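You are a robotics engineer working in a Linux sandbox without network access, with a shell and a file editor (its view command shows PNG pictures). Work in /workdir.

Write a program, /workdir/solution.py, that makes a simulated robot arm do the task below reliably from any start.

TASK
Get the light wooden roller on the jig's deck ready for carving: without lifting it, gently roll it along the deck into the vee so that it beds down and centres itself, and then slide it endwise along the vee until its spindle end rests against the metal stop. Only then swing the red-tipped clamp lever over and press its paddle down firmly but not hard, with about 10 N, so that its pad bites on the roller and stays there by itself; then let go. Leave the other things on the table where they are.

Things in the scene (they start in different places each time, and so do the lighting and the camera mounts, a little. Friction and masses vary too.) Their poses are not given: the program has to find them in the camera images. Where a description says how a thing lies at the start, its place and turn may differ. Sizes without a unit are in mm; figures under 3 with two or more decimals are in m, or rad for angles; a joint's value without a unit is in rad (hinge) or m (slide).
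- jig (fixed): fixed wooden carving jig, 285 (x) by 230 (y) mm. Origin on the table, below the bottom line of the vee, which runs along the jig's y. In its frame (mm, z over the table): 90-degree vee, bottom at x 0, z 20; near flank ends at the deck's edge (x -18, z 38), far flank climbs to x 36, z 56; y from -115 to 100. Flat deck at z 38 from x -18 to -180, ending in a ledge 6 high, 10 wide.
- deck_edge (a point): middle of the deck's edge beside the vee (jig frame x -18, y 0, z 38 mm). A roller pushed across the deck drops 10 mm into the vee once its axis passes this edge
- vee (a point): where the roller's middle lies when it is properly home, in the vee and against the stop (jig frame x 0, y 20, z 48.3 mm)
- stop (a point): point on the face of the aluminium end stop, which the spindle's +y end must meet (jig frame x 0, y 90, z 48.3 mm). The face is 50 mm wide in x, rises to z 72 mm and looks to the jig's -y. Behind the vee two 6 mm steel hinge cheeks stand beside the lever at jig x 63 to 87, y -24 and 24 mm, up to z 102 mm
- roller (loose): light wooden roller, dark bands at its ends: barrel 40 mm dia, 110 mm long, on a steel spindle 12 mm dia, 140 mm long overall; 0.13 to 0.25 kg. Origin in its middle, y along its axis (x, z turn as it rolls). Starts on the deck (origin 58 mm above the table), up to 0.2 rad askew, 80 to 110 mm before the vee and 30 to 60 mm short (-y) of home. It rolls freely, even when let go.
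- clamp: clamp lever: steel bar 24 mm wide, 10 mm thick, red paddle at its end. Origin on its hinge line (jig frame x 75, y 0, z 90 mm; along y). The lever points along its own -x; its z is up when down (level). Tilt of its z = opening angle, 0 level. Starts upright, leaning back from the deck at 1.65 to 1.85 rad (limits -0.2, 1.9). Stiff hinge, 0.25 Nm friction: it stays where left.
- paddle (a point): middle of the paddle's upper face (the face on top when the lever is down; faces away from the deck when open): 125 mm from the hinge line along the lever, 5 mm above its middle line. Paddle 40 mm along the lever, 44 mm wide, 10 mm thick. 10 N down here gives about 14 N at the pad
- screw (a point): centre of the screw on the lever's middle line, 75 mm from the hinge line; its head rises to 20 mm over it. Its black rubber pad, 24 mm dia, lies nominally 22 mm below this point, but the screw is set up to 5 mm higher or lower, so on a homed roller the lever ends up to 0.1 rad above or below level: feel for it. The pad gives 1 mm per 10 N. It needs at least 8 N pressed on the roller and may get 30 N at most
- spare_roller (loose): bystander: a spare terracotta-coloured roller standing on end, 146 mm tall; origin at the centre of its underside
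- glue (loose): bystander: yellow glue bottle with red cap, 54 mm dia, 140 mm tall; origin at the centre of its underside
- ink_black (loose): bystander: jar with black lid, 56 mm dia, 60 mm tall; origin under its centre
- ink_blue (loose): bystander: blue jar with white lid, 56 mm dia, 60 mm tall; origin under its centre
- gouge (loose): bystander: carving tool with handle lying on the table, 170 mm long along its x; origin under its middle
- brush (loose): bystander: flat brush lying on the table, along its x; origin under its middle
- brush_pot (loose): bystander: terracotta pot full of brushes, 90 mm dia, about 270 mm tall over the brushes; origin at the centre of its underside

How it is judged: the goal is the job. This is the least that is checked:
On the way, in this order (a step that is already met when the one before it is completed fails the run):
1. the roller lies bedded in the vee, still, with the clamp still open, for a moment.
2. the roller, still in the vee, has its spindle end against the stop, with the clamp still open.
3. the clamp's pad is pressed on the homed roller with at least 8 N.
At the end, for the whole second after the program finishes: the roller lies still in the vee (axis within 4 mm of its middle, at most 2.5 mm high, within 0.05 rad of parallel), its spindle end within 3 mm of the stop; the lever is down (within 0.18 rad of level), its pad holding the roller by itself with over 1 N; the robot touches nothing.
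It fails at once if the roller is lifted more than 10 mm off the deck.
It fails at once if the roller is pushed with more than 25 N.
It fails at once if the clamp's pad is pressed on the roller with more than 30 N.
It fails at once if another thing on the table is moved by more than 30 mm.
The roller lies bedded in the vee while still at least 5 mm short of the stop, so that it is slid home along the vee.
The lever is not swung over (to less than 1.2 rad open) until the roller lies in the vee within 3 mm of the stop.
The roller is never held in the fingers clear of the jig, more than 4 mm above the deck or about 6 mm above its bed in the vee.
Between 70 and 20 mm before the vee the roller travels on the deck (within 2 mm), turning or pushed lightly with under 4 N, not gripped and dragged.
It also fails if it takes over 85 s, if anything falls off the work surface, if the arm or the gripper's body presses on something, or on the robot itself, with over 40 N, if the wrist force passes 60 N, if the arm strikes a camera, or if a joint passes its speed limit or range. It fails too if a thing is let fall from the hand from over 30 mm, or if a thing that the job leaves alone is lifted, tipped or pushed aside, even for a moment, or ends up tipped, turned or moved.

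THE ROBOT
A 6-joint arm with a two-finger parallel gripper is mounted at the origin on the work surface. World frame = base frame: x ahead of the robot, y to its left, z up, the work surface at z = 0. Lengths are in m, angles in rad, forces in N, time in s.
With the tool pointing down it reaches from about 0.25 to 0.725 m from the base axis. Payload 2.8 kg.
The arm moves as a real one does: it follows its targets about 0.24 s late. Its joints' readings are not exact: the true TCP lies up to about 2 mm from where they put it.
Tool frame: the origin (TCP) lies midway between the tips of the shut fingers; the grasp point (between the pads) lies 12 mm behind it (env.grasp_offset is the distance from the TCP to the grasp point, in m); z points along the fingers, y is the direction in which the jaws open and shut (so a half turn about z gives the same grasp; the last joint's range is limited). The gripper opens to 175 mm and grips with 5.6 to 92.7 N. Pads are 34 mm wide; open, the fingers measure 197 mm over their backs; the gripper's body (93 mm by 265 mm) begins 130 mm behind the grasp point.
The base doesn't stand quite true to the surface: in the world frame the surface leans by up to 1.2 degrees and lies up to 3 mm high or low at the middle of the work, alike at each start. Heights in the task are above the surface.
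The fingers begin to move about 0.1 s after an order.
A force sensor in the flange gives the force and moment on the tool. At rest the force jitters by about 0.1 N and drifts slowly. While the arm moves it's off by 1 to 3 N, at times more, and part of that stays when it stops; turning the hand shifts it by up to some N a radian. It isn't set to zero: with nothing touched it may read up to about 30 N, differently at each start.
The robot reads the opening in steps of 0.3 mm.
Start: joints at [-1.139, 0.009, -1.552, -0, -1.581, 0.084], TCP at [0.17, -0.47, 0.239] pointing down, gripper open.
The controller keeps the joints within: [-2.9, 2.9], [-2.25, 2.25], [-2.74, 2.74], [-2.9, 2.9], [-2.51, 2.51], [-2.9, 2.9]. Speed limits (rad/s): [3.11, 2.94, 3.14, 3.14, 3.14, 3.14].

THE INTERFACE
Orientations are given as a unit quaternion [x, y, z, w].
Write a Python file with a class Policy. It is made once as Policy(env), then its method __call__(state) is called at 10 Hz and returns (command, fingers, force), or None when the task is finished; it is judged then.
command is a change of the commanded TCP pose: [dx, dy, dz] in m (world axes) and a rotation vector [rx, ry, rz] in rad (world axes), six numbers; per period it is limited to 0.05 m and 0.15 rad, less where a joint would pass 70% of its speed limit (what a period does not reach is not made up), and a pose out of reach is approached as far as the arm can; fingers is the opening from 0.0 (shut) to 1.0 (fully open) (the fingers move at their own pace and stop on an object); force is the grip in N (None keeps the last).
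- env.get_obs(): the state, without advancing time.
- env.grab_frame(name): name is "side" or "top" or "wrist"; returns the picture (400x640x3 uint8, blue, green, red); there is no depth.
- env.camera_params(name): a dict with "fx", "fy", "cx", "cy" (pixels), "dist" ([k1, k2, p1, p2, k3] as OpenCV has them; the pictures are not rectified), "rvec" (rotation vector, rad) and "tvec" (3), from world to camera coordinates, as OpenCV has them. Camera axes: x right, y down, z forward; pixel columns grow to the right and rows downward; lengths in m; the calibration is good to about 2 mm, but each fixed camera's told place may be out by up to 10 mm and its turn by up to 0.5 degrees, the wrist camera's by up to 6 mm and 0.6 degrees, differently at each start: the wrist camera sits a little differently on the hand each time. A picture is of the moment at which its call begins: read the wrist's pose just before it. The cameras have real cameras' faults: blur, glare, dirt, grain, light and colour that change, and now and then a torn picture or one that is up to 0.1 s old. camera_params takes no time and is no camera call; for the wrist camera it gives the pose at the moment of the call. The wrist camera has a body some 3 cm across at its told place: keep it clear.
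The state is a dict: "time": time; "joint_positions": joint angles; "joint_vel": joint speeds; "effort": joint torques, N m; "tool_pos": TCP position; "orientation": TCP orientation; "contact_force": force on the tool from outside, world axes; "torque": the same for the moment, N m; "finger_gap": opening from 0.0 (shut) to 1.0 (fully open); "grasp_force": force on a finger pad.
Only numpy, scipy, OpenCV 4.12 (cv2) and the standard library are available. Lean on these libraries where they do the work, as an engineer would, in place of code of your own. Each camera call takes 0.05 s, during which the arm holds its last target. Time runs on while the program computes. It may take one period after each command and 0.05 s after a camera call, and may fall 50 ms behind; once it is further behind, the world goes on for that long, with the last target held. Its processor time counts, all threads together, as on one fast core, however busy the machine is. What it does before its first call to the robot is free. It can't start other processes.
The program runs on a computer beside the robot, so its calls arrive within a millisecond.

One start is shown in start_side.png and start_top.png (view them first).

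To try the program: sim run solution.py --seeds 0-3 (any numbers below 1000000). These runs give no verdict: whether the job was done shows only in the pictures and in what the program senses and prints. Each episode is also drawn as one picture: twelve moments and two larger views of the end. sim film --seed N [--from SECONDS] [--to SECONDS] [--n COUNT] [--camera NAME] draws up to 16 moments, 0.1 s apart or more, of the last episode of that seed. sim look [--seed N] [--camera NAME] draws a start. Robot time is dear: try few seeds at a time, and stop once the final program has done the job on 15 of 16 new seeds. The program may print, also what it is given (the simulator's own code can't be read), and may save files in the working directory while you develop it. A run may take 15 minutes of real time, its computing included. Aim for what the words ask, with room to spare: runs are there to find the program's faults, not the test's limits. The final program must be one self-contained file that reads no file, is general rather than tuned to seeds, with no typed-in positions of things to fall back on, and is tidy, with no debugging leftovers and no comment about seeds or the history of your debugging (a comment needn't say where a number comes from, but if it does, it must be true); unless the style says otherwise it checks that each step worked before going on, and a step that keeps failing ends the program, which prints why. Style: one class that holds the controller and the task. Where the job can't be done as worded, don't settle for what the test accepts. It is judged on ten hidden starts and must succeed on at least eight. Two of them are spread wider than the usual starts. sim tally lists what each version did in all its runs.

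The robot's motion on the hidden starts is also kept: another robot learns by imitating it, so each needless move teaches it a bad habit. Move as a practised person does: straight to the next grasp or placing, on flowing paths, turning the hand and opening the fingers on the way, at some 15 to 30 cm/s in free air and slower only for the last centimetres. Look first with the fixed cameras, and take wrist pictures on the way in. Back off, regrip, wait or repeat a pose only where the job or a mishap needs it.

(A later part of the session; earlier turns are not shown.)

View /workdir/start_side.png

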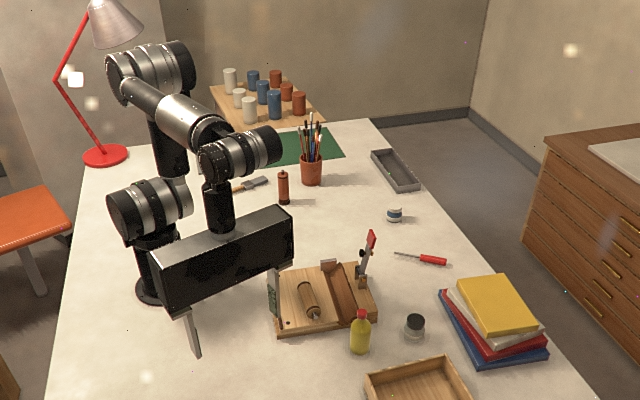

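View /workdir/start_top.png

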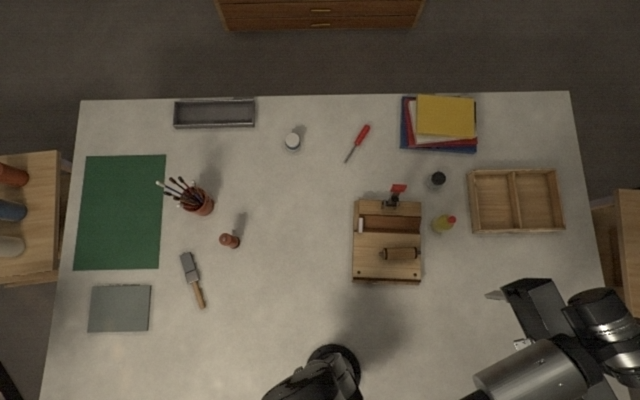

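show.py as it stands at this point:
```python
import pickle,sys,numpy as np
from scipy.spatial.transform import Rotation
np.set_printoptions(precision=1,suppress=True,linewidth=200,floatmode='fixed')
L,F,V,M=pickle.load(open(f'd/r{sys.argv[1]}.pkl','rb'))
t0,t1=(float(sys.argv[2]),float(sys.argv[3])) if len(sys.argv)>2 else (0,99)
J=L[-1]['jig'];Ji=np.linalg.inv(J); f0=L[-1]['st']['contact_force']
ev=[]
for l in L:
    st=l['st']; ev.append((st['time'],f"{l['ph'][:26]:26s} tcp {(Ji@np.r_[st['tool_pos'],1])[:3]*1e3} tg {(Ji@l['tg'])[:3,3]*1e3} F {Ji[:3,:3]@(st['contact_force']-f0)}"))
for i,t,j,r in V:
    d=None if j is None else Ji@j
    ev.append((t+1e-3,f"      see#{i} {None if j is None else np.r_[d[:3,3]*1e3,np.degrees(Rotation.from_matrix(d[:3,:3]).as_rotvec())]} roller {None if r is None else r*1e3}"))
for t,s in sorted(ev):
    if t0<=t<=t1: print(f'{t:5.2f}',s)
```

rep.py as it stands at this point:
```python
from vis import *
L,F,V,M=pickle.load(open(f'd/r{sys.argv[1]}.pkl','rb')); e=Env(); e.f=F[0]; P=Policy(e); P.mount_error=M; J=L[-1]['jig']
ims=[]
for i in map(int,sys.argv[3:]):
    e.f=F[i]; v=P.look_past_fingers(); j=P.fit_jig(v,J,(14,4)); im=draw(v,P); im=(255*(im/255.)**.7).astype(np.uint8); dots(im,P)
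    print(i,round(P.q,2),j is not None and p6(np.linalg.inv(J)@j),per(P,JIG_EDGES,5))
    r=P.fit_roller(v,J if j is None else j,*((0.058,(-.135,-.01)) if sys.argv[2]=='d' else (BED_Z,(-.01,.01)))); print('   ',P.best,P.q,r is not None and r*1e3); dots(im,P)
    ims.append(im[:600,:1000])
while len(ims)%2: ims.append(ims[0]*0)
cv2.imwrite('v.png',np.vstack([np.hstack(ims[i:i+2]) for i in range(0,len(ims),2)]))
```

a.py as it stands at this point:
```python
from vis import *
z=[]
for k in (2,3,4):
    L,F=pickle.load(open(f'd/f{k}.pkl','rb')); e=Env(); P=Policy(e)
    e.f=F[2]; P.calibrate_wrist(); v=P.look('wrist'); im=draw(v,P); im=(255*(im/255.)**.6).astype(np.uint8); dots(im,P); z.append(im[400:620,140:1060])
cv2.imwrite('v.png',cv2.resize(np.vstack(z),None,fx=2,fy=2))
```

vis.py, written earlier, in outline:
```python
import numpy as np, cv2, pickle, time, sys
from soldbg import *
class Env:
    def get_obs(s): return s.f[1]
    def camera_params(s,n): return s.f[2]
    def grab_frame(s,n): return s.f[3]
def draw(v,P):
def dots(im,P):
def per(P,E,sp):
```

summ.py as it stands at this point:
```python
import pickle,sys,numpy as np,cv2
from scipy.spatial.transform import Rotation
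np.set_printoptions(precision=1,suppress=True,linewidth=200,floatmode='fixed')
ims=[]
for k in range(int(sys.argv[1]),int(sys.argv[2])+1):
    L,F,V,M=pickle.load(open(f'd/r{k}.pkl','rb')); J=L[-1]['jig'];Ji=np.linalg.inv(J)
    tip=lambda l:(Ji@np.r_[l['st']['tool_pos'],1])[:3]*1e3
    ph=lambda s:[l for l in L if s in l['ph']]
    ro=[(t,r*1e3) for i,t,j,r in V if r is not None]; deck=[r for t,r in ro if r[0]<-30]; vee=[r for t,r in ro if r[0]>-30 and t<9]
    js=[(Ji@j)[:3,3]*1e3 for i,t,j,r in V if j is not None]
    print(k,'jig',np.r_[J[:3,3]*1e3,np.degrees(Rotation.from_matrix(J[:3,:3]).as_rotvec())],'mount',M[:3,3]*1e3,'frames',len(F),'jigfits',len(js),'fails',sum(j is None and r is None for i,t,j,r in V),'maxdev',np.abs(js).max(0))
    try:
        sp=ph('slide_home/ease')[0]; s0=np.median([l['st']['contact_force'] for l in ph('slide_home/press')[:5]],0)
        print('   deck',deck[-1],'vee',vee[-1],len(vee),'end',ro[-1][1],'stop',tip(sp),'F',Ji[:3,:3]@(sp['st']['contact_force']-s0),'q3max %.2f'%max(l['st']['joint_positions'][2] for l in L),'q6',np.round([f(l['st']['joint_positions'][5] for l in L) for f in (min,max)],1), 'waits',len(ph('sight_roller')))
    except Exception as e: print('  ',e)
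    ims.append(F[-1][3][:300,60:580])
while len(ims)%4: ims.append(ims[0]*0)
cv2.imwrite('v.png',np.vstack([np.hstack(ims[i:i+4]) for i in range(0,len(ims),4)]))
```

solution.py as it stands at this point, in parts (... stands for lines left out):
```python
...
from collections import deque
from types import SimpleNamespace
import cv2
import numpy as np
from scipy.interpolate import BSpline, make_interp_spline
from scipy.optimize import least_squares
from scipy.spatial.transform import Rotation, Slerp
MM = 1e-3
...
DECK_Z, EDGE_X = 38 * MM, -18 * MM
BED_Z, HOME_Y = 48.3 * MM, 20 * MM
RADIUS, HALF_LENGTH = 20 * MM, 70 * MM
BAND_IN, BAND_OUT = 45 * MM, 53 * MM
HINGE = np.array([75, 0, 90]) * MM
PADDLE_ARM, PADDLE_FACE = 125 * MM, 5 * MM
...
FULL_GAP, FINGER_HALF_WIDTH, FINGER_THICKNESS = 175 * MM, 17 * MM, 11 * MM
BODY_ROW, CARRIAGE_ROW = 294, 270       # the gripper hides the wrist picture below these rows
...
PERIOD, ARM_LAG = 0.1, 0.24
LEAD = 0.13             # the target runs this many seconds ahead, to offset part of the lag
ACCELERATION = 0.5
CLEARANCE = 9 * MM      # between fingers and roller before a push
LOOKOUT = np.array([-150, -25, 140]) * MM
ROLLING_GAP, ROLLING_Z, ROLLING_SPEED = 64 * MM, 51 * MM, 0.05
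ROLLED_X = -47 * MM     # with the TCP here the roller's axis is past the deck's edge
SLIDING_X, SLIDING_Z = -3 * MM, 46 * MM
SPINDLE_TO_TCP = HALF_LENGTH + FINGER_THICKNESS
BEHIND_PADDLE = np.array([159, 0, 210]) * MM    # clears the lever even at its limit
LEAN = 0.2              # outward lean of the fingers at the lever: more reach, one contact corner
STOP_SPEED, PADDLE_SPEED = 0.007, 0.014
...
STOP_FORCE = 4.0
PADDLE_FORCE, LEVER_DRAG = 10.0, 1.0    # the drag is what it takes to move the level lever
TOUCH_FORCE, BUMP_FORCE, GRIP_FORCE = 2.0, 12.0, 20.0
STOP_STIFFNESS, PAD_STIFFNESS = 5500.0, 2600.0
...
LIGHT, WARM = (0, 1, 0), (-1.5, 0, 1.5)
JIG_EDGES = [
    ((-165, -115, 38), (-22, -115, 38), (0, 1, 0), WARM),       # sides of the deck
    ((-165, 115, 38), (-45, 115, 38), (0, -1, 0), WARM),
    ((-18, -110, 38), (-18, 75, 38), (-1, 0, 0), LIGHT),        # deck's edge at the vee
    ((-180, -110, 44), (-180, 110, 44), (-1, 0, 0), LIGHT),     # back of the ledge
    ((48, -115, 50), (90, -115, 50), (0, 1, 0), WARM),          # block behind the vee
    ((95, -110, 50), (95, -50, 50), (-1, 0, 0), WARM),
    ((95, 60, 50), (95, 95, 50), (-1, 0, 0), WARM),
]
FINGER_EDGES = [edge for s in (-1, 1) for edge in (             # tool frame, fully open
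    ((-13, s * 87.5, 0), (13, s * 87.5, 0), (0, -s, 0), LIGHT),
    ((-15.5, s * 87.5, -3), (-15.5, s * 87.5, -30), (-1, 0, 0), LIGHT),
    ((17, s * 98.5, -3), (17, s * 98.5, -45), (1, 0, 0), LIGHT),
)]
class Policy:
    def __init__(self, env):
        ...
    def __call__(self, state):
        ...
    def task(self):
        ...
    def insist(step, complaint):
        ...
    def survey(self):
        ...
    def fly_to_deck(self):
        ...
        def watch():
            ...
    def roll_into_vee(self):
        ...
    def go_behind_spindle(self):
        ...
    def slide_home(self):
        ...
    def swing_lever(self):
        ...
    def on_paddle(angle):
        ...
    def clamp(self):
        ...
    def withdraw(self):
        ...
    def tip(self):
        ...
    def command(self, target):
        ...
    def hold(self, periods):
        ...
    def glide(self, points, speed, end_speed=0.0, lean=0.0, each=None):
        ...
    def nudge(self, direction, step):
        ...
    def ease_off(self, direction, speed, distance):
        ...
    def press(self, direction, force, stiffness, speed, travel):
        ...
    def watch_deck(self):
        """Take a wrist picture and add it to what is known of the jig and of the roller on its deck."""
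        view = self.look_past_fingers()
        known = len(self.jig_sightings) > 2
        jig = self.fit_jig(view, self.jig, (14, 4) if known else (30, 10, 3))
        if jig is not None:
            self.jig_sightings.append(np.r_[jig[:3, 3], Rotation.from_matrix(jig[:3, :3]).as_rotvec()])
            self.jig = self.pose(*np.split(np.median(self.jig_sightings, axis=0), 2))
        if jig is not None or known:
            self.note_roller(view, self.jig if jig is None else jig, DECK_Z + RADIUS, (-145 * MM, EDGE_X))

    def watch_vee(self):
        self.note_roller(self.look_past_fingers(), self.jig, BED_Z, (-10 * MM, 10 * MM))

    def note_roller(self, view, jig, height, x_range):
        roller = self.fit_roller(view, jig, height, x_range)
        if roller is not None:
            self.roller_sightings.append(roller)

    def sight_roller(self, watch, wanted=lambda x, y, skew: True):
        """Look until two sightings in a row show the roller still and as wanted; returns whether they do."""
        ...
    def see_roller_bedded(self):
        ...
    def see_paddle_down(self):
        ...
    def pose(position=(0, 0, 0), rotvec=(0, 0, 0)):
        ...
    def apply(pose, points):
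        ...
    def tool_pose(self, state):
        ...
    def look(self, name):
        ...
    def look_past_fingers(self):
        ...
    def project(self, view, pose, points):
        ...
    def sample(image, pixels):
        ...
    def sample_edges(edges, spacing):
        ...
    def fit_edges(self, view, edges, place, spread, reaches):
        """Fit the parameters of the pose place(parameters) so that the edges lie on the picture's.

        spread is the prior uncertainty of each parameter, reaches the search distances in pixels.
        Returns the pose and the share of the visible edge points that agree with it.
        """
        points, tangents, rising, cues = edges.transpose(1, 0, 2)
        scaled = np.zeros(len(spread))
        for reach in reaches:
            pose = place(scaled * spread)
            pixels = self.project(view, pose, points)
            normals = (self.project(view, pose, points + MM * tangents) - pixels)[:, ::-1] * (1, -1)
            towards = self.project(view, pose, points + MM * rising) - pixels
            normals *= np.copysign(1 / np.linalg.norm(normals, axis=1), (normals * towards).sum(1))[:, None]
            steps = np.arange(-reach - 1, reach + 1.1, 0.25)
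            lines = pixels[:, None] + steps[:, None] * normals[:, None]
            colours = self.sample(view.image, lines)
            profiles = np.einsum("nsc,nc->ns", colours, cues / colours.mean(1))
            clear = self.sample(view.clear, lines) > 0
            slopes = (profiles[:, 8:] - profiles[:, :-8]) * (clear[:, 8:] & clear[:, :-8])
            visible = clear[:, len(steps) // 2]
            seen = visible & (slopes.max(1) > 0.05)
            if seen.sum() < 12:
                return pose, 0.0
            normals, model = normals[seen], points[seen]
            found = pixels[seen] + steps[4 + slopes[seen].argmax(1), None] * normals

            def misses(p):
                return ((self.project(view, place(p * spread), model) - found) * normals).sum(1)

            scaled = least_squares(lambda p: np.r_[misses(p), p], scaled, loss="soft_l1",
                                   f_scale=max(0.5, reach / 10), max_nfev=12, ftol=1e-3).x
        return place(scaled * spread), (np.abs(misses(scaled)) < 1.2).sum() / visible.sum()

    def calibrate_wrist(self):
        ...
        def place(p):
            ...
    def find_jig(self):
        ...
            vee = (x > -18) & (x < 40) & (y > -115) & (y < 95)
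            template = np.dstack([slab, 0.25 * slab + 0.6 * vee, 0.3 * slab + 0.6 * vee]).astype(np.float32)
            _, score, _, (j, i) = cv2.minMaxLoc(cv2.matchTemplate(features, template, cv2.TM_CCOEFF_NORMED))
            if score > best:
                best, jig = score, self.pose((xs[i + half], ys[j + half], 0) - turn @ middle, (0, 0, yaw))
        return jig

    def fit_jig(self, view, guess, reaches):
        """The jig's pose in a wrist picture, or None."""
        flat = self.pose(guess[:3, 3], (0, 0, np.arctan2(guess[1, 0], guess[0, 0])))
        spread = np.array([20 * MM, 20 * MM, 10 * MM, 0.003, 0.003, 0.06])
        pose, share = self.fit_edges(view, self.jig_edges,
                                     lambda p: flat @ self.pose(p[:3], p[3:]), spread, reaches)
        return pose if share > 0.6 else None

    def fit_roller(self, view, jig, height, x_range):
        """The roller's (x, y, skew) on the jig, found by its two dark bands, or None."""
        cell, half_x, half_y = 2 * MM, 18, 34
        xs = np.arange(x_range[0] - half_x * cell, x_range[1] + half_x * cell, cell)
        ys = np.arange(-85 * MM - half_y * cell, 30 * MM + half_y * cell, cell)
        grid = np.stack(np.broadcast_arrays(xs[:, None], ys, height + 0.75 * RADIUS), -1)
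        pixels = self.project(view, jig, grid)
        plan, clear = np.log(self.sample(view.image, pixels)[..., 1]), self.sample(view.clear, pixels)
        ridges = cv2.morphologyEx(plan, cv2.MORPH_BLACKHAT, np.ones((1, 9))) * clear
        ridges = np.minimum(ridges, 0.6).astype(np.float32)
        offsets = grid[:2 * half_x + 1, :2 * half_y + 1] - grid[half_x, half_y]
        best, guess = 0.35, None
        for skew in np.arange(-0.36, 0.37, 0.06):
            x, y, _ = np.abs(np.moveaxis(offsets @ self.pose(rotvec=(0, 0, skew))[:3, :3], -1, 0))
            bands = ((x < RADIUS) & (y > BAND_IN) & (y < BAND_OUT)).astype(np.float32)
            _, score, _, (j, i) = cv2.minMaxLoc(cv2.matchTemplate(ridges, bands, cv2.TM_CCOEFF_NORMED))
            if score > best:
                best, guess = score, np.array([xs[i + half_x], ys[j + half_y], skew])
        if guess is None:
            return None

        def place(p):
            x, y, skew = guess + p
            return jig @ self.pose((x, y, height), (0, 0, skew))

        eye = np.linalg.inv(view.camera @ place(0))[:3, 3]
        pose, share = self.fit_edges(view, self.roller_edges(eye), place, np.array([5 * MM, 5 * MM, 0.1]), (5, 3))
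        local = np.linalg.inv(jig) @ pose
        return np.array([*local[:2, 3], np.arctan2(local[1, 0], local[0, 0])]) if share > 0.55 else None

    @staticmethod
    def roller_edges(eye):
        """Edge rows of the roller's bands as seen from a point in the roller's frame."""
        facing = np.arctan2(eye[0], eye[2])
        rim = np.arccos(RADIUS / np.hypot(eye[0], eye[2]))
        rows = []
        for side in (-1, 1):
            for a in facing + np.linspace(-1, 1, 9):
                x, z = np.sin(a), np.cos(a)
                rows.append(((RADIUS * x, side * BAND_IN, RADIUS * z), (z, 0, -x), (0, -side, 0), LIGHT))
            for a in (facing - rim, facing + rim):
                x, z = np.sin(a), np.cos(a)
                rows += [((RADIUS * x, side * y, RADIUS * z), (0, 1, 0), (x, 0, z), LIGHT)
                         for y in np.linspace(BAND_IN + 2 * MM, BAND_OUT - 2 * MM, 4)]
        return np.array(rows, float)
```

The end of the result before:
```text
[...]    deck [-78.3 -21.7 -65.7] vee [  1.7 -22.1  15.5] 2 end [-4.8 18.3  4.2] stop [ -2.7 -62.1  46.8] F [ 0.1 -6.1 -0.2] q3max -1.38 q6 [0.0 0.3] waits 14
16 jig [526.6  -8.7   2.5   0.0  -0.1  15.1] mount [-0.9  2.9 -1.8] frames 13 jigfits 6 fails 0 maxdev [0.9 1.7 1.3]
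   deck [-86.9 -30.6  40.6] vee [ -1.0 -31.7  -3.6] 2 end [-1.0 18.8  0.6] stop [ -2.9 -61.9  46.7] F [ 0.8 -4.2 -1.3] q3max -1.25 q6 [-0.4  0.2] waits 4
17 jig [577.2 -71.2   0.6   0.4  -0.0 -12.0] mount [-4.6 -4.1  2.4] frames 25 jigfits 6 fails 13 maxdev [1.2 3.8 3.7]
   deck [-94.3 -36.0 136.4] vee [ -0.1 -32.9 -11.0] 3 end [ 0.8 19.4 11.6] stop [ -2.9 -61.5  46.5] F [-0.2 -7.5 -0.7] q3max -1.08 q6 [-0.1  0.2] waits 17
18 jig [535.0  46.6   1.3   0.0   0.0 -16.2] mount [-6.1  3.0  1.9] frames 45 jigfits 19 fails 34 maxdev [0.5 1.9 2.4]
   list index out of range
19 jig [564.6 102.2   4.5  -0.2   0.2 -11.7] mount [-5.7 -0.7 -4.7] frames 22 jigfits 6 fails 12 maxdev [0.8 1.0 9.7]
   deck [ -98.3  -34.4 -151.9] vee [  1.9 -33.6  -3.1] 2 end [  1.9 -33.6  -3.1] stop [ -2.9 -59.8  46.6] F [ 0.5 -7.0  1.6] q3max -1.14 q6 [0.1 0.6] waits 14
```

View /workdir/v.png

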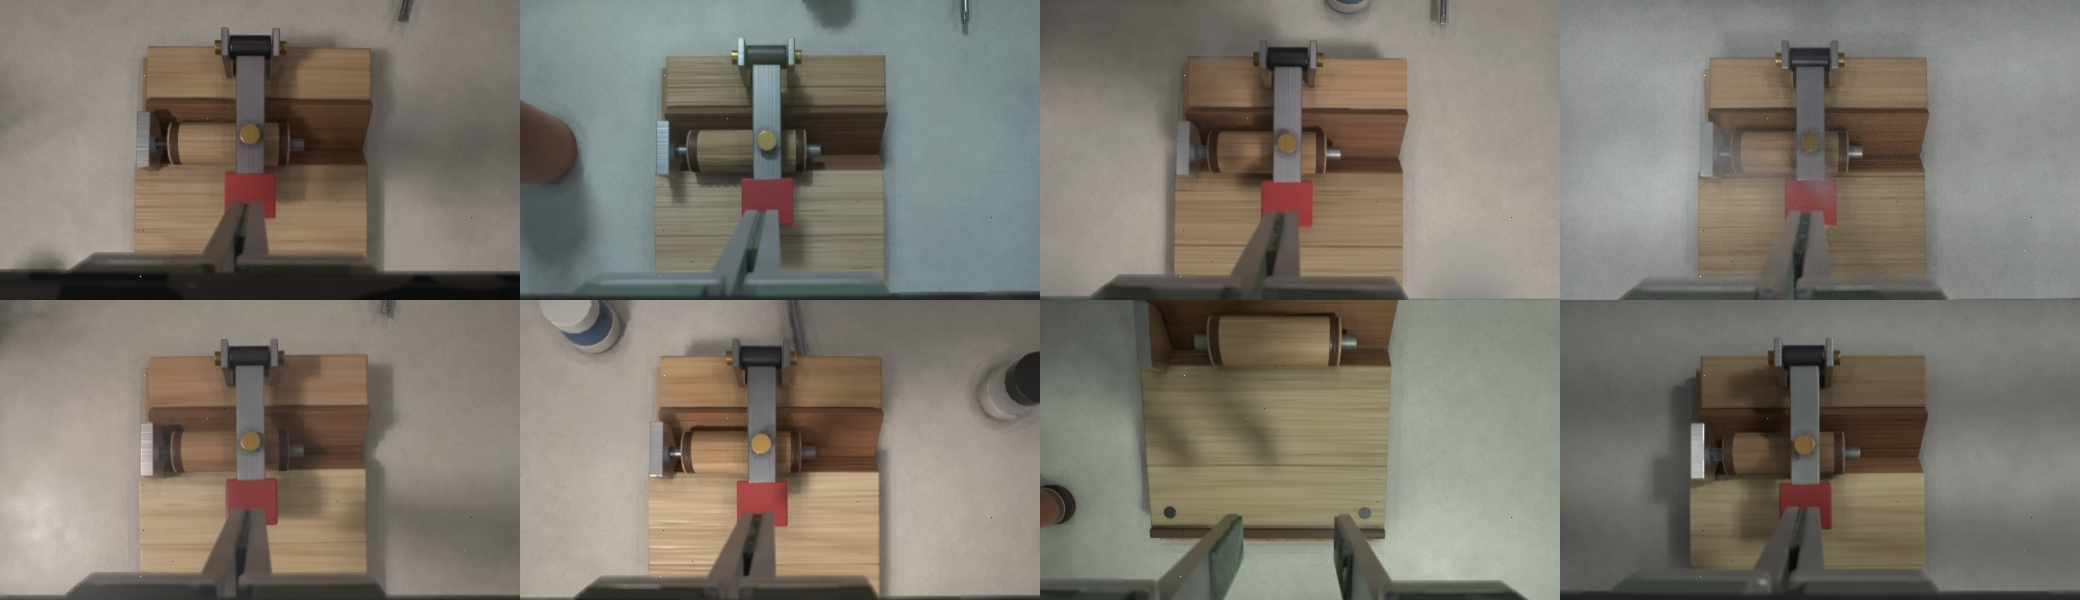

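```bash
cd /workdir; python3 show.py 18 4 12| grep see# | head -30; python3 show.py 13 0 4 | cut -c1-120 | tail -32; python3 rep.py 18 v 12 28; cp v.png v1.png;  python3 rep.py 19 v 15; cp v.png v2.png; python3 rep.py 15 v 15; python3 -c "
import cv2,numpy as np
cv2.imwrite('v.png',np.vstack([cv2.imread('v1.png'),np.hstack([cv2.imread('v2.png')[:,:1000],cv2.imread('v.png')[:,:1000]])]))"
```

View /workdir/v.png

```text
 5.65       see#9 None roller None
 5.80       see#10 None roller None
 5.95       see#11 None roller None
 6.10       see#12 None roller None
 6.25       see#13 None roller None
 6.40       see#14 None roller None
 6.55       see#15 None roller None
 6.70       see#16 None roller None
 6.85       see#17 None roller None
 7.00       see#18 None roller None
 7.15       see#19 None roller None
 7.30       see#20 None roller [  4.6 -10.7  -6.6]
 8.35       see#21 None roller None
 8.50       see#22 None roller None
 8.65       see#23 None roller [  1.5 -11.1  19.7]
 8.80       see#24 None roller None
 8.95       see#25 None roller None
 9.10       see#26 None roller None
 9.25       see#27 None roller None
 9.40       see#28 None roller None
 9.55       see#29 None roller None
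 9.70       see#30 None roller None
 9.85       see#31 None roller None
10.00       see#32 None roller None
10.95       see#33 None roller None
10.95       see#33 [ 0.1 -0.0 -0.3  0.1 -0.0  0.0] roller None
11.10       see#34 None roller None
11.10       see#34 [ 0.1 -0.0  0.0 -0.0 -0.0 -0.0] roller None
11.25       see#35 None roller None
11.25       see#35 [-0.0 -0.1  0.1 -0.0 -0.0  0.0] roller None
 2.17 fly_to_deck/glide          tcp [-188.8 -233.2  202.6] tg [-169.0 -134.2  187.7] F [ 0.8 -0.8 -2.0]
 2.27 fly_to_deck/glide          tcp [-182.7 -204.3  199.2] tg [-162.9 -105.5  181.3] F [-2.5  0.1  0.6]
 2.37 fly_to_deck/glide          tcp [-176.6 -175.5  195.2] tg [-156.9  -77.2  173.3] F [0.1 0.8 0.1]
 2.47 fly_to_deck/glide          tcp [-170.6 -146.7  190.3] tg [-152.3  -55.3  164.2] F [0.8 0.7 1.6]
 2.57 fly_to_deck/glide          tcp [-164.7 -118.3  184.3] tg [-148.1  -35.7  149.5] F [-0.9 -0.9  2.2]
 2.57       see#2 None roller [-98.4 -16.2 125.0]
 2.57       see#2 [-1.4 -1.2  6.3 -1.4 -0.2  0.4] roller None
 2.72 fly_to_deck/glide          tcp [-158.0  -81.8  173.2] tg [-147.3  -31.7  134.5] F [ 1.3 -0.5  0.7]
 2.72       see#3 None roller [-90.0 -29.8 161.3]
 2.72       see#3 [ -3.8 -10.1  34.3 -11.6  -3.4  -2.0] roller None
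 2.87 fly_to_deck/glide          tcp [-153.2  -55.7  160.5] tg [-148.2  -35.8  118.2] F [0.6 1.3 0.1]
 2.87       see#4 None roller None
 2.87       see#4 [ -4.0  -8.3  33.4 -13.9  -2.7  -2.1] roller None
 3.02 insist/roll_into_vee/sight tcp [-149.5  -40.9  146.6] tg [-148.2  -36.1  131.5] F [-0.4  0.2  0.7]
 3.12 insist/roll_into_vee/sight tcp [-147.6  -37.0  137.6] tg [-148.2  -36.1  131.5] F [ 1.7 -0.4 -0.7]
 3.12       see#5 None roller [-99.6 -14.9 132.6]
 3.12       see#5 [-0.1 -0.0 -0.3  0.1  0.0 -0.0] roller None
 3.27 insist/roll_into_vee/glide tcp [-148.1  -37.1  132.4] tg [-151.0  -24.2  121.7] F [ 0.3 -0.3  0.9]
 3.27       see#6 None roller [-99.9 -14.9 132.4]
 3.27       see#6 [ 0.3 -0.0  0.0 -0.0  0.0  0.0] roller None
 3.32       see#7 None roller [-99.7 -15.7 134.3]
 3.32       see#7 [ 0.0 -0.1  0.8 -0.6 -0.0 -0.0] roller None
 3.47 insist/roll_into_vee/glide tcp [-147.8  -36.3  132.2] tg [-153.8  -11.8   98.0] F [ 0.1 -1.3  1.2]
 3.47       see#8 None roller [-99.6 -15.1 133.6]
 3.47       see#8 [-0.1 -0.0  0.4 -0.1 -0.0 -0.0] roller None
 3.62 insist/roll_into_vee/glide tcp [-148.5  -29.7  127.2] tg [-153.7  -12.6   76.0] F [-0.7 -0.5  1.7]
 3.62       see#9 None roller [-99.8 -14.6 131.2]
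 3.62       see#9 [-0.1  0.4 -0.1  0.3 -0.0  0.1] roller None
 3.77 insist/roll_into_vee/glide tcp [-151.2  -20.0  111.3] tg [-153.3  -14.5   68.1] F [-0.3  0.8  1.1]
 3.77       see#10 None roller [-100.1  -14.3  130.5]
 3.77       see#10 [ 0.2  0.8 -2.4  0.8  0.1  0.1] roller None
 3.92 insist/roll_into_vee/glide tcp [-153.2  -15.4   91.2] tg [-151.3  -14.7   60.2] F [-0.6 -1.1  0.9]
12 0.69 [-0.25  0.57 -0.3   0.01  0.19  0.14] [ 0.08  0.32  0.39   nan -0.07 -0.1  -0.13]
    0.7940179109573364 0.5 False
28 0.57 False [-0.04 -0.02 -0.47   nan  0.07   nan   nan]
    0.7966406345367432 0.6176470588235294 [  1.71 -10.6   16.69]
15 0.66 [-1.51  1.81 -0.41  1.27 -0.2   0.38] [-0.12  0.1   1.02   nan  0.36 -0.29  0.35]
    0.4984384775161743 0.35294117647058826 False
15 0.78 [-0.5  -0.67 -1.24  0.15  0.15  0.04] [ 0.18  0.04 -0.05   nan -0.21 -0.25  0.24]
    0.45690032839775085 0.38235294117647056 False
```

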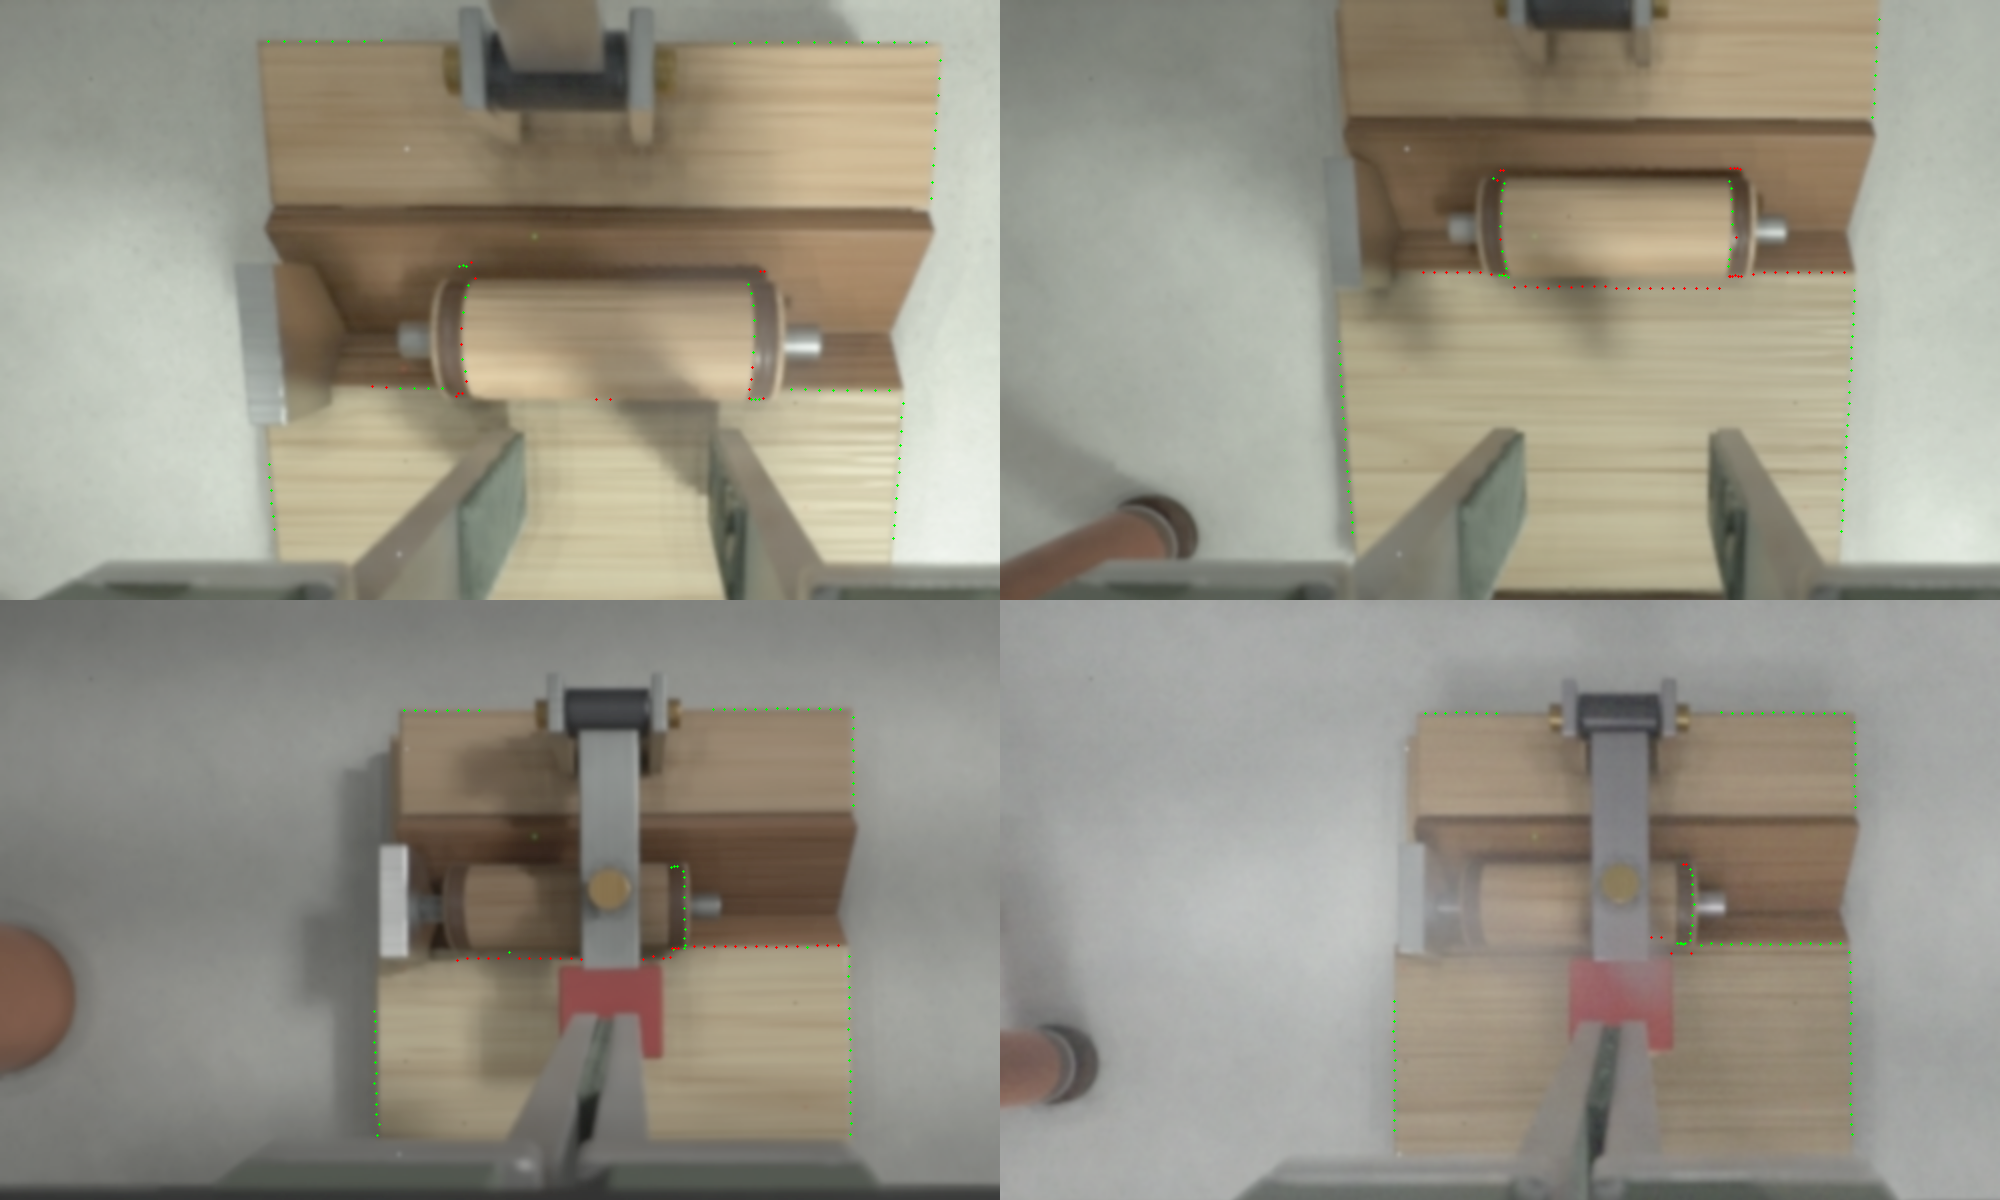

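```bash
cd /workdir; python3 - <<'E'
s=open('solution.py').read()
a=s.index("    def fit_jig")
s=s[:a]+'''    def fit_jig(self, view, guess, reaches):
        """The jig's pose in a wrist picture, or None. The table's slight lean is ignored."""
        spread = np.array([20 * MM, 20 * MM, 10 * MM, 0.06])
        pose, share = self.fit_edges(view, self.jig_edges,
                                     lambda p: guess @ self.pose(p[:3], (0, 0, p[3])), spread, reaches)
        return pose if share > 0.75 else None

    def fit_roller(self, view, jig, bedded):
        """The roller's (x, y, skew) in the vee or on the deck, or None."""
        height, x_range = (BED_Z, (-8 * MM, 8 * MM)) if bedded else (DECK_Z + RADIUS, (-145 * MM, EDGE_X))
        guess = self.find_bands(view, jig, height, x_range)
        if guess is None:
            return None

        def place(p):
            x, y, skew = guess + p
            return jig @ self.pose((x, y, height), (0, 0, skew))

        edges = self.roller_edges(np.linalg.inv(view.camera @ place(0))[:3, 3], bedded)
        pose, share = self.fit_edges(view, edges, place, np.array([5 * MM, 5 * MM, 0.1]), (8, 3))
        local = np.linalg.inv(jig) @ pose
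        return np.array([*local[:2, 3], np.arctan2(local[1, 0], local[0, 0])]) if share > 0.55 else None

    def find_bands(self, view, jig, height, x_range):
        """Rough (x, y, skew) of the roller: where both of its dark bands border on the light barrel."""
        cell, half_x, half_y = 2 * MM, 18, 32
        xs = np.arange(x_range[0] - half_x * cell, x_range[1] + half_x * cell, cell)
        ys = np.arange(-85 * MM - half_y * cell, 30 * MM + half_y * cell, cell)
        grid = np.stack(np.broadcast_arrays(xs[:, None], ys, height + 0.8 * RADIUS), -1)
        pixels = self.project(view, jig, grid)
        plan, clear = np.log(self.sample(view.image, pixels)[..., 1]), self.sample(view.clear, pixels)
        rises = cv2.Sobel(plan, cv2.CV_32F, 1, 0, scale=0.25) * cv2.erode(clear, None)
        rises = np.clip(rises, -0.4, 0.4)
        offsets = grid[:2 * half_x + 1, :2 * half_y + 1] - grid[half_x, half_y]
        best, guess = 0.05, None
        for skew in np.arange(-0.36, 0.37, 0.06):
            x, y, _ = np.moveaxis(offsets @ self.pose(rotvec=(0, 0, skew))[:3, :3], -1, 0)
            contrasts = []
            for side in (-1, 1):
                border = ((abs(x) < RADIUS) * np.maximum(1 - abs(y - side * BAND_IN) / (3 * MM), 0)).astype(np.float32)
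                contrasts.append(cv2.matchTemplate(rises, -side * border / border.sum(), cv2.TM_CCORR))
            _, score, _, (j, i) = cv2.minMaxLoc(np.sqrt(np.maximum(contrasts, 0).prod(0)))
            if score > best:
                best, guess = score, np.array([xs[i + half_x], ys[j + half_y], skew])
        return guess

    @staticmethod
    def roller_edges(eye, bedded):
        """Edge rows of the roller as seen from a point in its frame: the bands' inner borders, and the
        outline of the bands against the light deck or, on the far side in the dark vee, of the barrel."""
        facing = np.arctan2(eye[0], eye[2])
        rim = np.arccos(RADIUS / np.hypot(eye[0], eye[2]))
        across_band = np.linspace(BAND_IN + 2 * MM, BAND_OUT - 2 * MM, 4)

        def outward(angle):
            return np.array([np.sin(angle), 0, np.cos(angle)])

        def outline(angle, ys, sign):
            return [(RADIUS * outward(angle) + (0, y, 0), (0, 1, 0), sign * outward(angle), LIGHT) for y in ys]

        rows = []
        for side in (-1, 1):
            rows += [(RADIUS * outward(a) + (0, side * BAND_IN, 0), outward(a + np.pi / 2), (0, -side, 0), LIGHT)
                     for a in facing + np.linspace(-1, 1, 11)]
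            rows += outline(facing - rim, side * across_band, 1)
            if bedded:
                rows += outline(facing + rim, side * np.linspace(5 * MM, BAND_IN - 3 * MM, 8), -1)
            else:
                rows += outline(facing + rim, side * across_band, 1)
        return np.array(rows, float)
'''
def rp(a,b):
    global s
    assert a in s,a
    s=s.replace(a,b)
rp("self.jig if jig is None else jig, DECK_Z + RADIUS, (-145 * MM, EDGE_X))","self.jig if jig is None else jig, bedded=False)")
rp("self.jig, BED_Z, (-10 * MM, 10 * MM))","self.jig, bedded=True)")
rp('''jig, height, x_range):
        roller = self.fit_roller(view, jig, height, x_range)''','''jig, bedded):
        roller = self.fit_roller(view, jig, bedded)''')
open('solution.py','w').write(s)
E
cat > mk.py <<'E'
s=open('solution.py').read()
s=s.replace("        return place(scaled * spread), (","        self.dbg = (found, misses(scaled), np.flatnonzero(seen)); self.q=(np.abs(misses(scaled)) < 1.2).sum() / visible.sum()\n        return place(scaled * spread), (")
s=s.replace("        return guess\n","        self.best=best; self.guess=guess\n        return guess\n")
open('soldbg.py','w').write(s)
E
cat > replay.py <<'E'
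from vis import *
np.set_printoptions(precision=1,floatmode='fixed')
res=[]
for k in map(int,sys.argv[1:]):
    L,F,V,M=pickle.load(open(f'd/r{k}.pkl','rb')); e=Env(); e.f=F[0]; P=Policy(e); P.jig=P.find_jig(); J0=P.jig; e.f=F[1]; P.calibrate_wrist(); q=P.q
    J=L[-1]['jig']; Ji=np.linalg.inv(J); print('run',k,'cal %.2f'%q,'coarse err',p6(Ji@J0)[[0,1,5]]); n=0
    for i,f in enumerate(F[2:],2):
        e.f=f; tip=P.apply(Ji,f[1]['tool_pos']); v=P.look_past_fingers(); t=time.time()
        if f[1]['time']<4.4:
            j=P.fit_jig(v,P.jig,(14,4) if len(P.jig_sightings)>2 else (30,10,3)); qj=P.q; pe=per(P,JIG_EDGES,5)
            r=P.fit_roller(v,j if j is not None else J,False); qr=P.q
            if j is None or qj<.85 or r is None or qr<.7 or abs(p6(Ji@j)[:3]).max()>3: print('  ',i,'deck %.2f'%qj,j is not None and p6(Ji@j)[[0,1,2,5]],pe,'%.2f %.2f'%(P.best,qr),r is not None and r*1e3)
            P.watch_deck()
        else:
            n+=1
            if n>4 and i<len(F)-2: continue
            r=P.fit_roller(v,P.jig,True); print('  ',i,'vee %.2f %.2f'%(P.best,P.q),r is not None and r*1e3,'%.3f'%(time.time()-t))
            _,m,ix=P.dbg; res.append(np.median(m[(ix%23)<11]))
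print(np.median(res))
E
python3 mk.py; python3 replay.py 6 7 8 9 10 12 13 14 15 16 17 18 19
```

```text
run 6 cal 1.00 coarse err [14.7  2.3  0.4]
   11 vee 0.31 0.91 [ -0.3 -23.4   7.9] 0.029
   12 vee 0.31 0.93 [ -0.2 -23.4  -4.6] 0.029
   13 vee 0.25 0.84 [-0.4 20.4 -7.8] 0.029
   14 vee 0.25 0.74 [-0.4 20.4 -6.4] 0.022
run 7 cal 1.00 coarse err [-0.3  8.6 -1.9]
   8 vee 0.34 0.74 [ -3.1 -27.0 -16.1] 0.026
   9 vee 0.34 0.89 [ -0.0 -27.0   2.4] 0.028
run 8 cal 1.00 coarse err [ 9.6 -8.0 -1.5]
   2 deck 0.72 False [ 1.0  0.9 -0.4  1.2  nan  nan  nan] 0.28 1.00 [-84.5 -10.3  96.4]
   3 deck 0.82 [0.1 0.5 1.2 0.0] [ 0.9  0.4 -0.2  0.8  nan  nan  nan] 0.31 0.95 [-84.6 -13.2  95.1]
   8 deck 0.82 [-0.1 -0.7 -0.1 -0.2] [ 0.4  0.2 -0.2  1.2  nan  nan  nan] 0.32 1.00 [-84.3 -13.7  96.7]
   9 vee 0.35 0.74 [ -0.6 -12.6 -34.1] 0.026
   10 vee 0.35 0.74 [ -0.8 -12.6 -33.2] 0.028
   11 vee 0.33 0.87 [ 0.7 19.4  9.2] 0.026
   12 vee 0.32 0.87 [ 0.9 19.4  9.6] 0.030
   13 vee 0.32 0.87 [ 0.9 19.4  8.6] 0.027
run 9 cal 1.00 coarse err [  5.4 -11.9   2.0]
   2 deck 0.57 False [-3.8 -0.6  0.2 -0.8  nan  nan  nan] 0.30 0.95 [-104.3  -15.6  -97.4]
   3 deck 0.55 False [-0.5 -1.4  0.3 -1.3  nan  nan  nan] 0.32 0.97 [-105.5  -26.5 -129.1]
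   4 deck 0.63 False [-1.0 -0.7  0.5 -3.3  nan  nan  nan] 0.33 1.00 [-105.5  -27.0 -131.9]
   11 vee 0.36 0.91 [  0.7 -27.5   8.5] 0.033
   12 vee 0.36 0.89 [  1.1 -27.7  -1.4] 0.030
   13 vee 0.36 0.91 [  1.2 -27.7   3.1] 0.031
run 10 cal 0.77 coarse err [-2.7 -2.6  2.0]
   2 deck 0.82 [0.4 0.9 2.1 0.7] [-0.3 -0.4  0.2 -0.8  nan  nan  nan] 0.28 0.89 [ -89.4  -28.3 -127.6]
   3 deck 0.73 False [-0.4 -0.2  0.3 -1.7  nan  nan  nan] 0.30 0.95 [ -89.9  -28.3 -124.1]
   4 deck 0.72 False [-0.4 -0.3  0.2 -1.7  nan  nan  nan] 0.31 0.89 [ -90.6  -28.6 -121.4]
   10 vee 0.35 0.78 [  1.5 -27.0   9.8] 0.031
   11 vee 0.35 0.70 [  0.4 -26.9  39.9] 0.032
run 12 cal 1.00 coarse err [ 2.7 -6.3 -1.8]
   8 vee 0.35 1.00 [  0.5 -35.0   2.6] 0.028
   9 vee 0.35 0.96 [  0.3 -35.0   0.0] 0.031
   10 vee 0.36 0.83 [-0.6 18.6  7.0] 0.023
   11 vee 0.36 0.85 [-0.3 18.6  3.3] 0.028
   12 vee 0.36 0.85 [-0.5 18.6  4.5] 0.028
run 13 cal 1.00 coarse err [ 1.7 -8.4  0.4]
   2 deck 0.67 False [-0.8 -0.4  0.3 -2.3  nan  nan  nan] 0.29 0.97 [-99.9 -14.0 136.9]
   3 deck 0.76 [-0.4  1.9  0.0  0.8] [-0.3 -0.1  0.4 -1.0  nan  nan  nan] 0.31 1.00 [-99.7 -13.8 121.2]
   4 deck 0.81 [ 0.3  0.6 -0.6  0.1] [-0.2 -0.2  0.1 -1.4  nan  nan  nan] 0.32 0.97 [-100.2  -14.0  134.1]
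   5 deck 0.80 [-0.0  0.0 -0.3  0.0] [-0.4 -0.4  0.6 -1.4  nan  nan  nan] 0.32 1.00 [-99.6 -14.0 131.7]
   7 deck 0.82 [ 0.3  0.1 -0.2  0.1] [-0.4 -0.3  0.5 -1.5  nan  nan  nan] 0.31 0.97 [-100.1  -14.1  132.5]
   8 deck 0.82 [ 0.2  0.2 -0.3  0.1] [-0.2 -0.3  0.1 -1.2  nan  nan  nan] 0.31 0.97 [-99.9 -14.1 130.5]
   11 vee 0.35 1.00 [ 1.5 -9.2  3.9] 0.030
   12 vee 0.35 0.98 [ 1.5 -9.2  0.9] 0.032
   13 vee 0.35 0.89 [ 0.7 19.4  2.7] 0.029
   14 vee 0.35 0.89 [ 0.8 19.6  3.2] 0.031
   15 vee 0.34 0.89 [ 0.8 19.7  0.8] 0.029
run 14 cal 1.00 coarse err [ 1.8 -8.6 -0.9]
   9 vee 0.35 0.93 [  0.0 -27.0  -4.7] 0.026
   10 vee 0.35 0.91 [ -0.1 -27.0   1.6] 0.032
   11 vee 0.35 0.91 [ -0.1 -27.0  -4.7] 0.028
   12 vee 0.35 0.87 [-0.2 18.8  4.3] 0.028
   13 vee 0.35 0.87 [-0.1 18.9  1.4] 0.027
   14 vee 0.36 0.87 [-0.1 18.8 -2.2] 0.030
run 15 cal 1.00 coarse err [ 3.1 -4.5 -0.1]
   2 deck 0.59 False [ 0.4  0.2 -0.2  0.8  nan  nan  nan] 0.16 0.37 False
   3 deck 0.80 [0.0 1.4 0.2 0.4] [-0.2 -0.1  0.2 -0.8  nan  nan  nan] 0.29 0.82 [-79.7 -21.6 -66.8]
   4 deck 0.79 [ 0.4  0.3 -0.3 -0.1] [-0.1  0.2 -0.1  0.1  nan  nan  nan] 0.27 0.92 [-79.9 -21.8 -61.3]
   8 deck 0.78 [ 3.7  1.2 -8.7  0.1] [ 0.2  0.2 -0.7  0.6  nan  nan  nan] 0.24 0.87 [-78.3 -21.8 -64.8]
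   9 vee 0.21 0.87 [  1.2 -22.1   1.2] 0.030
   10 vee 0.21 0.83 [  1.2 -22.1   2.0] 0.030
   11 vee 0.19 0.65 [ -0.7  18.5 -29.5] 0.029
   12 vee 0.17 0.70 [ -1.0  18.5 -31.1] 0.028
   21 vee 0.18 0.63 [ -0.9  18.5 -36.7] 0.029
   22 vee 0.18 0.67 [ -0.6  18.5 -34.4] 0.030
run 16 cal 1.00 coarse err [12.0 -7.4 -1.4]
   6 deck 0.85 [-0.5 -0.8 -1.9 -0.3] [ 0.1  0.5 -0.2  1.7  nan  nan  nan] 0.32 1.00 [-87.2 -30.8  39.8]
   8 vee 0.29 0.74 [ -3.0 -31.6  -4.0] 0.033
   9 vee 0.29 0.76 [ -3.0 -31.6  -3.8] 0.031
   10 vee 0.30 0.80 [-1.2 18.8  4.2] 0.031
   11 vee 0.30 0.78 [-1.1 18.8  4.0] 0.030
   12 vee 0.30 0.80 [-0.7 18.8  8.0] 0.032
run 17 cal 1.00 coarse err [ 0.2 -6.2 -1.8]
   2 deck 0.64 False [ 0.9  2.3 -0.4  0.5  nan  nan  nan] 0.30 1.00 [-93.9 -34.3 142.5]
   6 deck 0.81 [-0.1 -1.2 -1.5 -0.2] [ 0.4  1.0 -0.3  1.2  nan  nan  nan] 0.31 0.95 [-94.4 -36.1 134.0]
   8 vee 0.36 0.80 [ -1.1 -32.7 -43.2] 0.033
   9 vee 0.35 0.80 [  0.1 -32.7   4.7] 0.033
   10 vee 0.35 0.67 [ -0.5 -32.8 -21.9] 0.033
   11 vee 0.35 0.89 [ -0.0 -32.8 -11.6] 0.039
   23 vee 0.35 0.89 [ 0.1 19.5  3.2] 0.040
   24 vee 0.35 0.89 [ 0.1 19.5  3.4] 0.018
run 18 cal 1.00 coarse err [-1.4 -2.0 -2.1]
   2 deck 0.88 [-0.2  0.8 -1.3  0.2] [ 0.9  0.5 -0.2  0.4  nan  nan  nan] 0.30 0.45 False
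   4 deck 0.80 [ 0.5  1.9 -2.3 -0.0] [ 0.4  0.2 -0.1  0.3  nan  nan  nan] 0.29 0.58 [-105.4  -13.0 -137.0]
   9 vee 0.32 0.61 [  0.9 -10.8   3.4] 0.031
   10 vee 0.32 0.74 [  1.1 -10.7  -2.7] 0.025
   11 vee 0.32 0.72 [  1.2 -10.7  -0.7] 0.028
   12 vee 0.32 0.74 [  1.1 -10.6  -3.4] 0.029
   43 vee 0.36 0.93 [  0.5 -11.3  -2.6] 0.030
   44 vee 0.36 0.91 [  0.4 -11.3  -4.0] 0.031
run 19 cal 0.69 coarse err [-1.8  6.3 -2.1]
   2 deck 0.63 False [-0.1 -0.3  0.0 -0.4  nan  nan  nan] 0.29 1.00 [ -96.9  -34.2 -151.3]
   3 deck 0.62 False [-0.7 -0.6  0.7 -2.2  nan  nan  nan] 0.30 1.00 [ -97.5  -33.8 -156.4]
   4 deck 0.71 False [-0.4 -0.4  0.4 -2.1  nan  nan  nan] 0.31 1.00 [ -97.9  -34.0 -153.8]
   5 deck 0.81 [ 0.5  0.1 -1.7 -0.1] [-0.2 -0.3  0.1 -1.9  nan  nan  nan] 0.31 1.00 [ -98.4  -34.0 -154.8]
   8 vee 0.34 1.00 [  1.9 -32.7   4.4] 0.019
   9 vee 0.34 1.00 [  1.6 -32.6   3.2] 0.020
   10 vee 0.33 0.83 [ 0.6 20.9 -1.1] 0.017
   11 vee 0.33 0.54 False 0.018
   20 vee 0.34 0.63 [-0.8 20.7 32.4] 0.018
   21 vee 0.34 0.63 [-1.0 20.8 36.2] 0.018
0.5272192676810581
```

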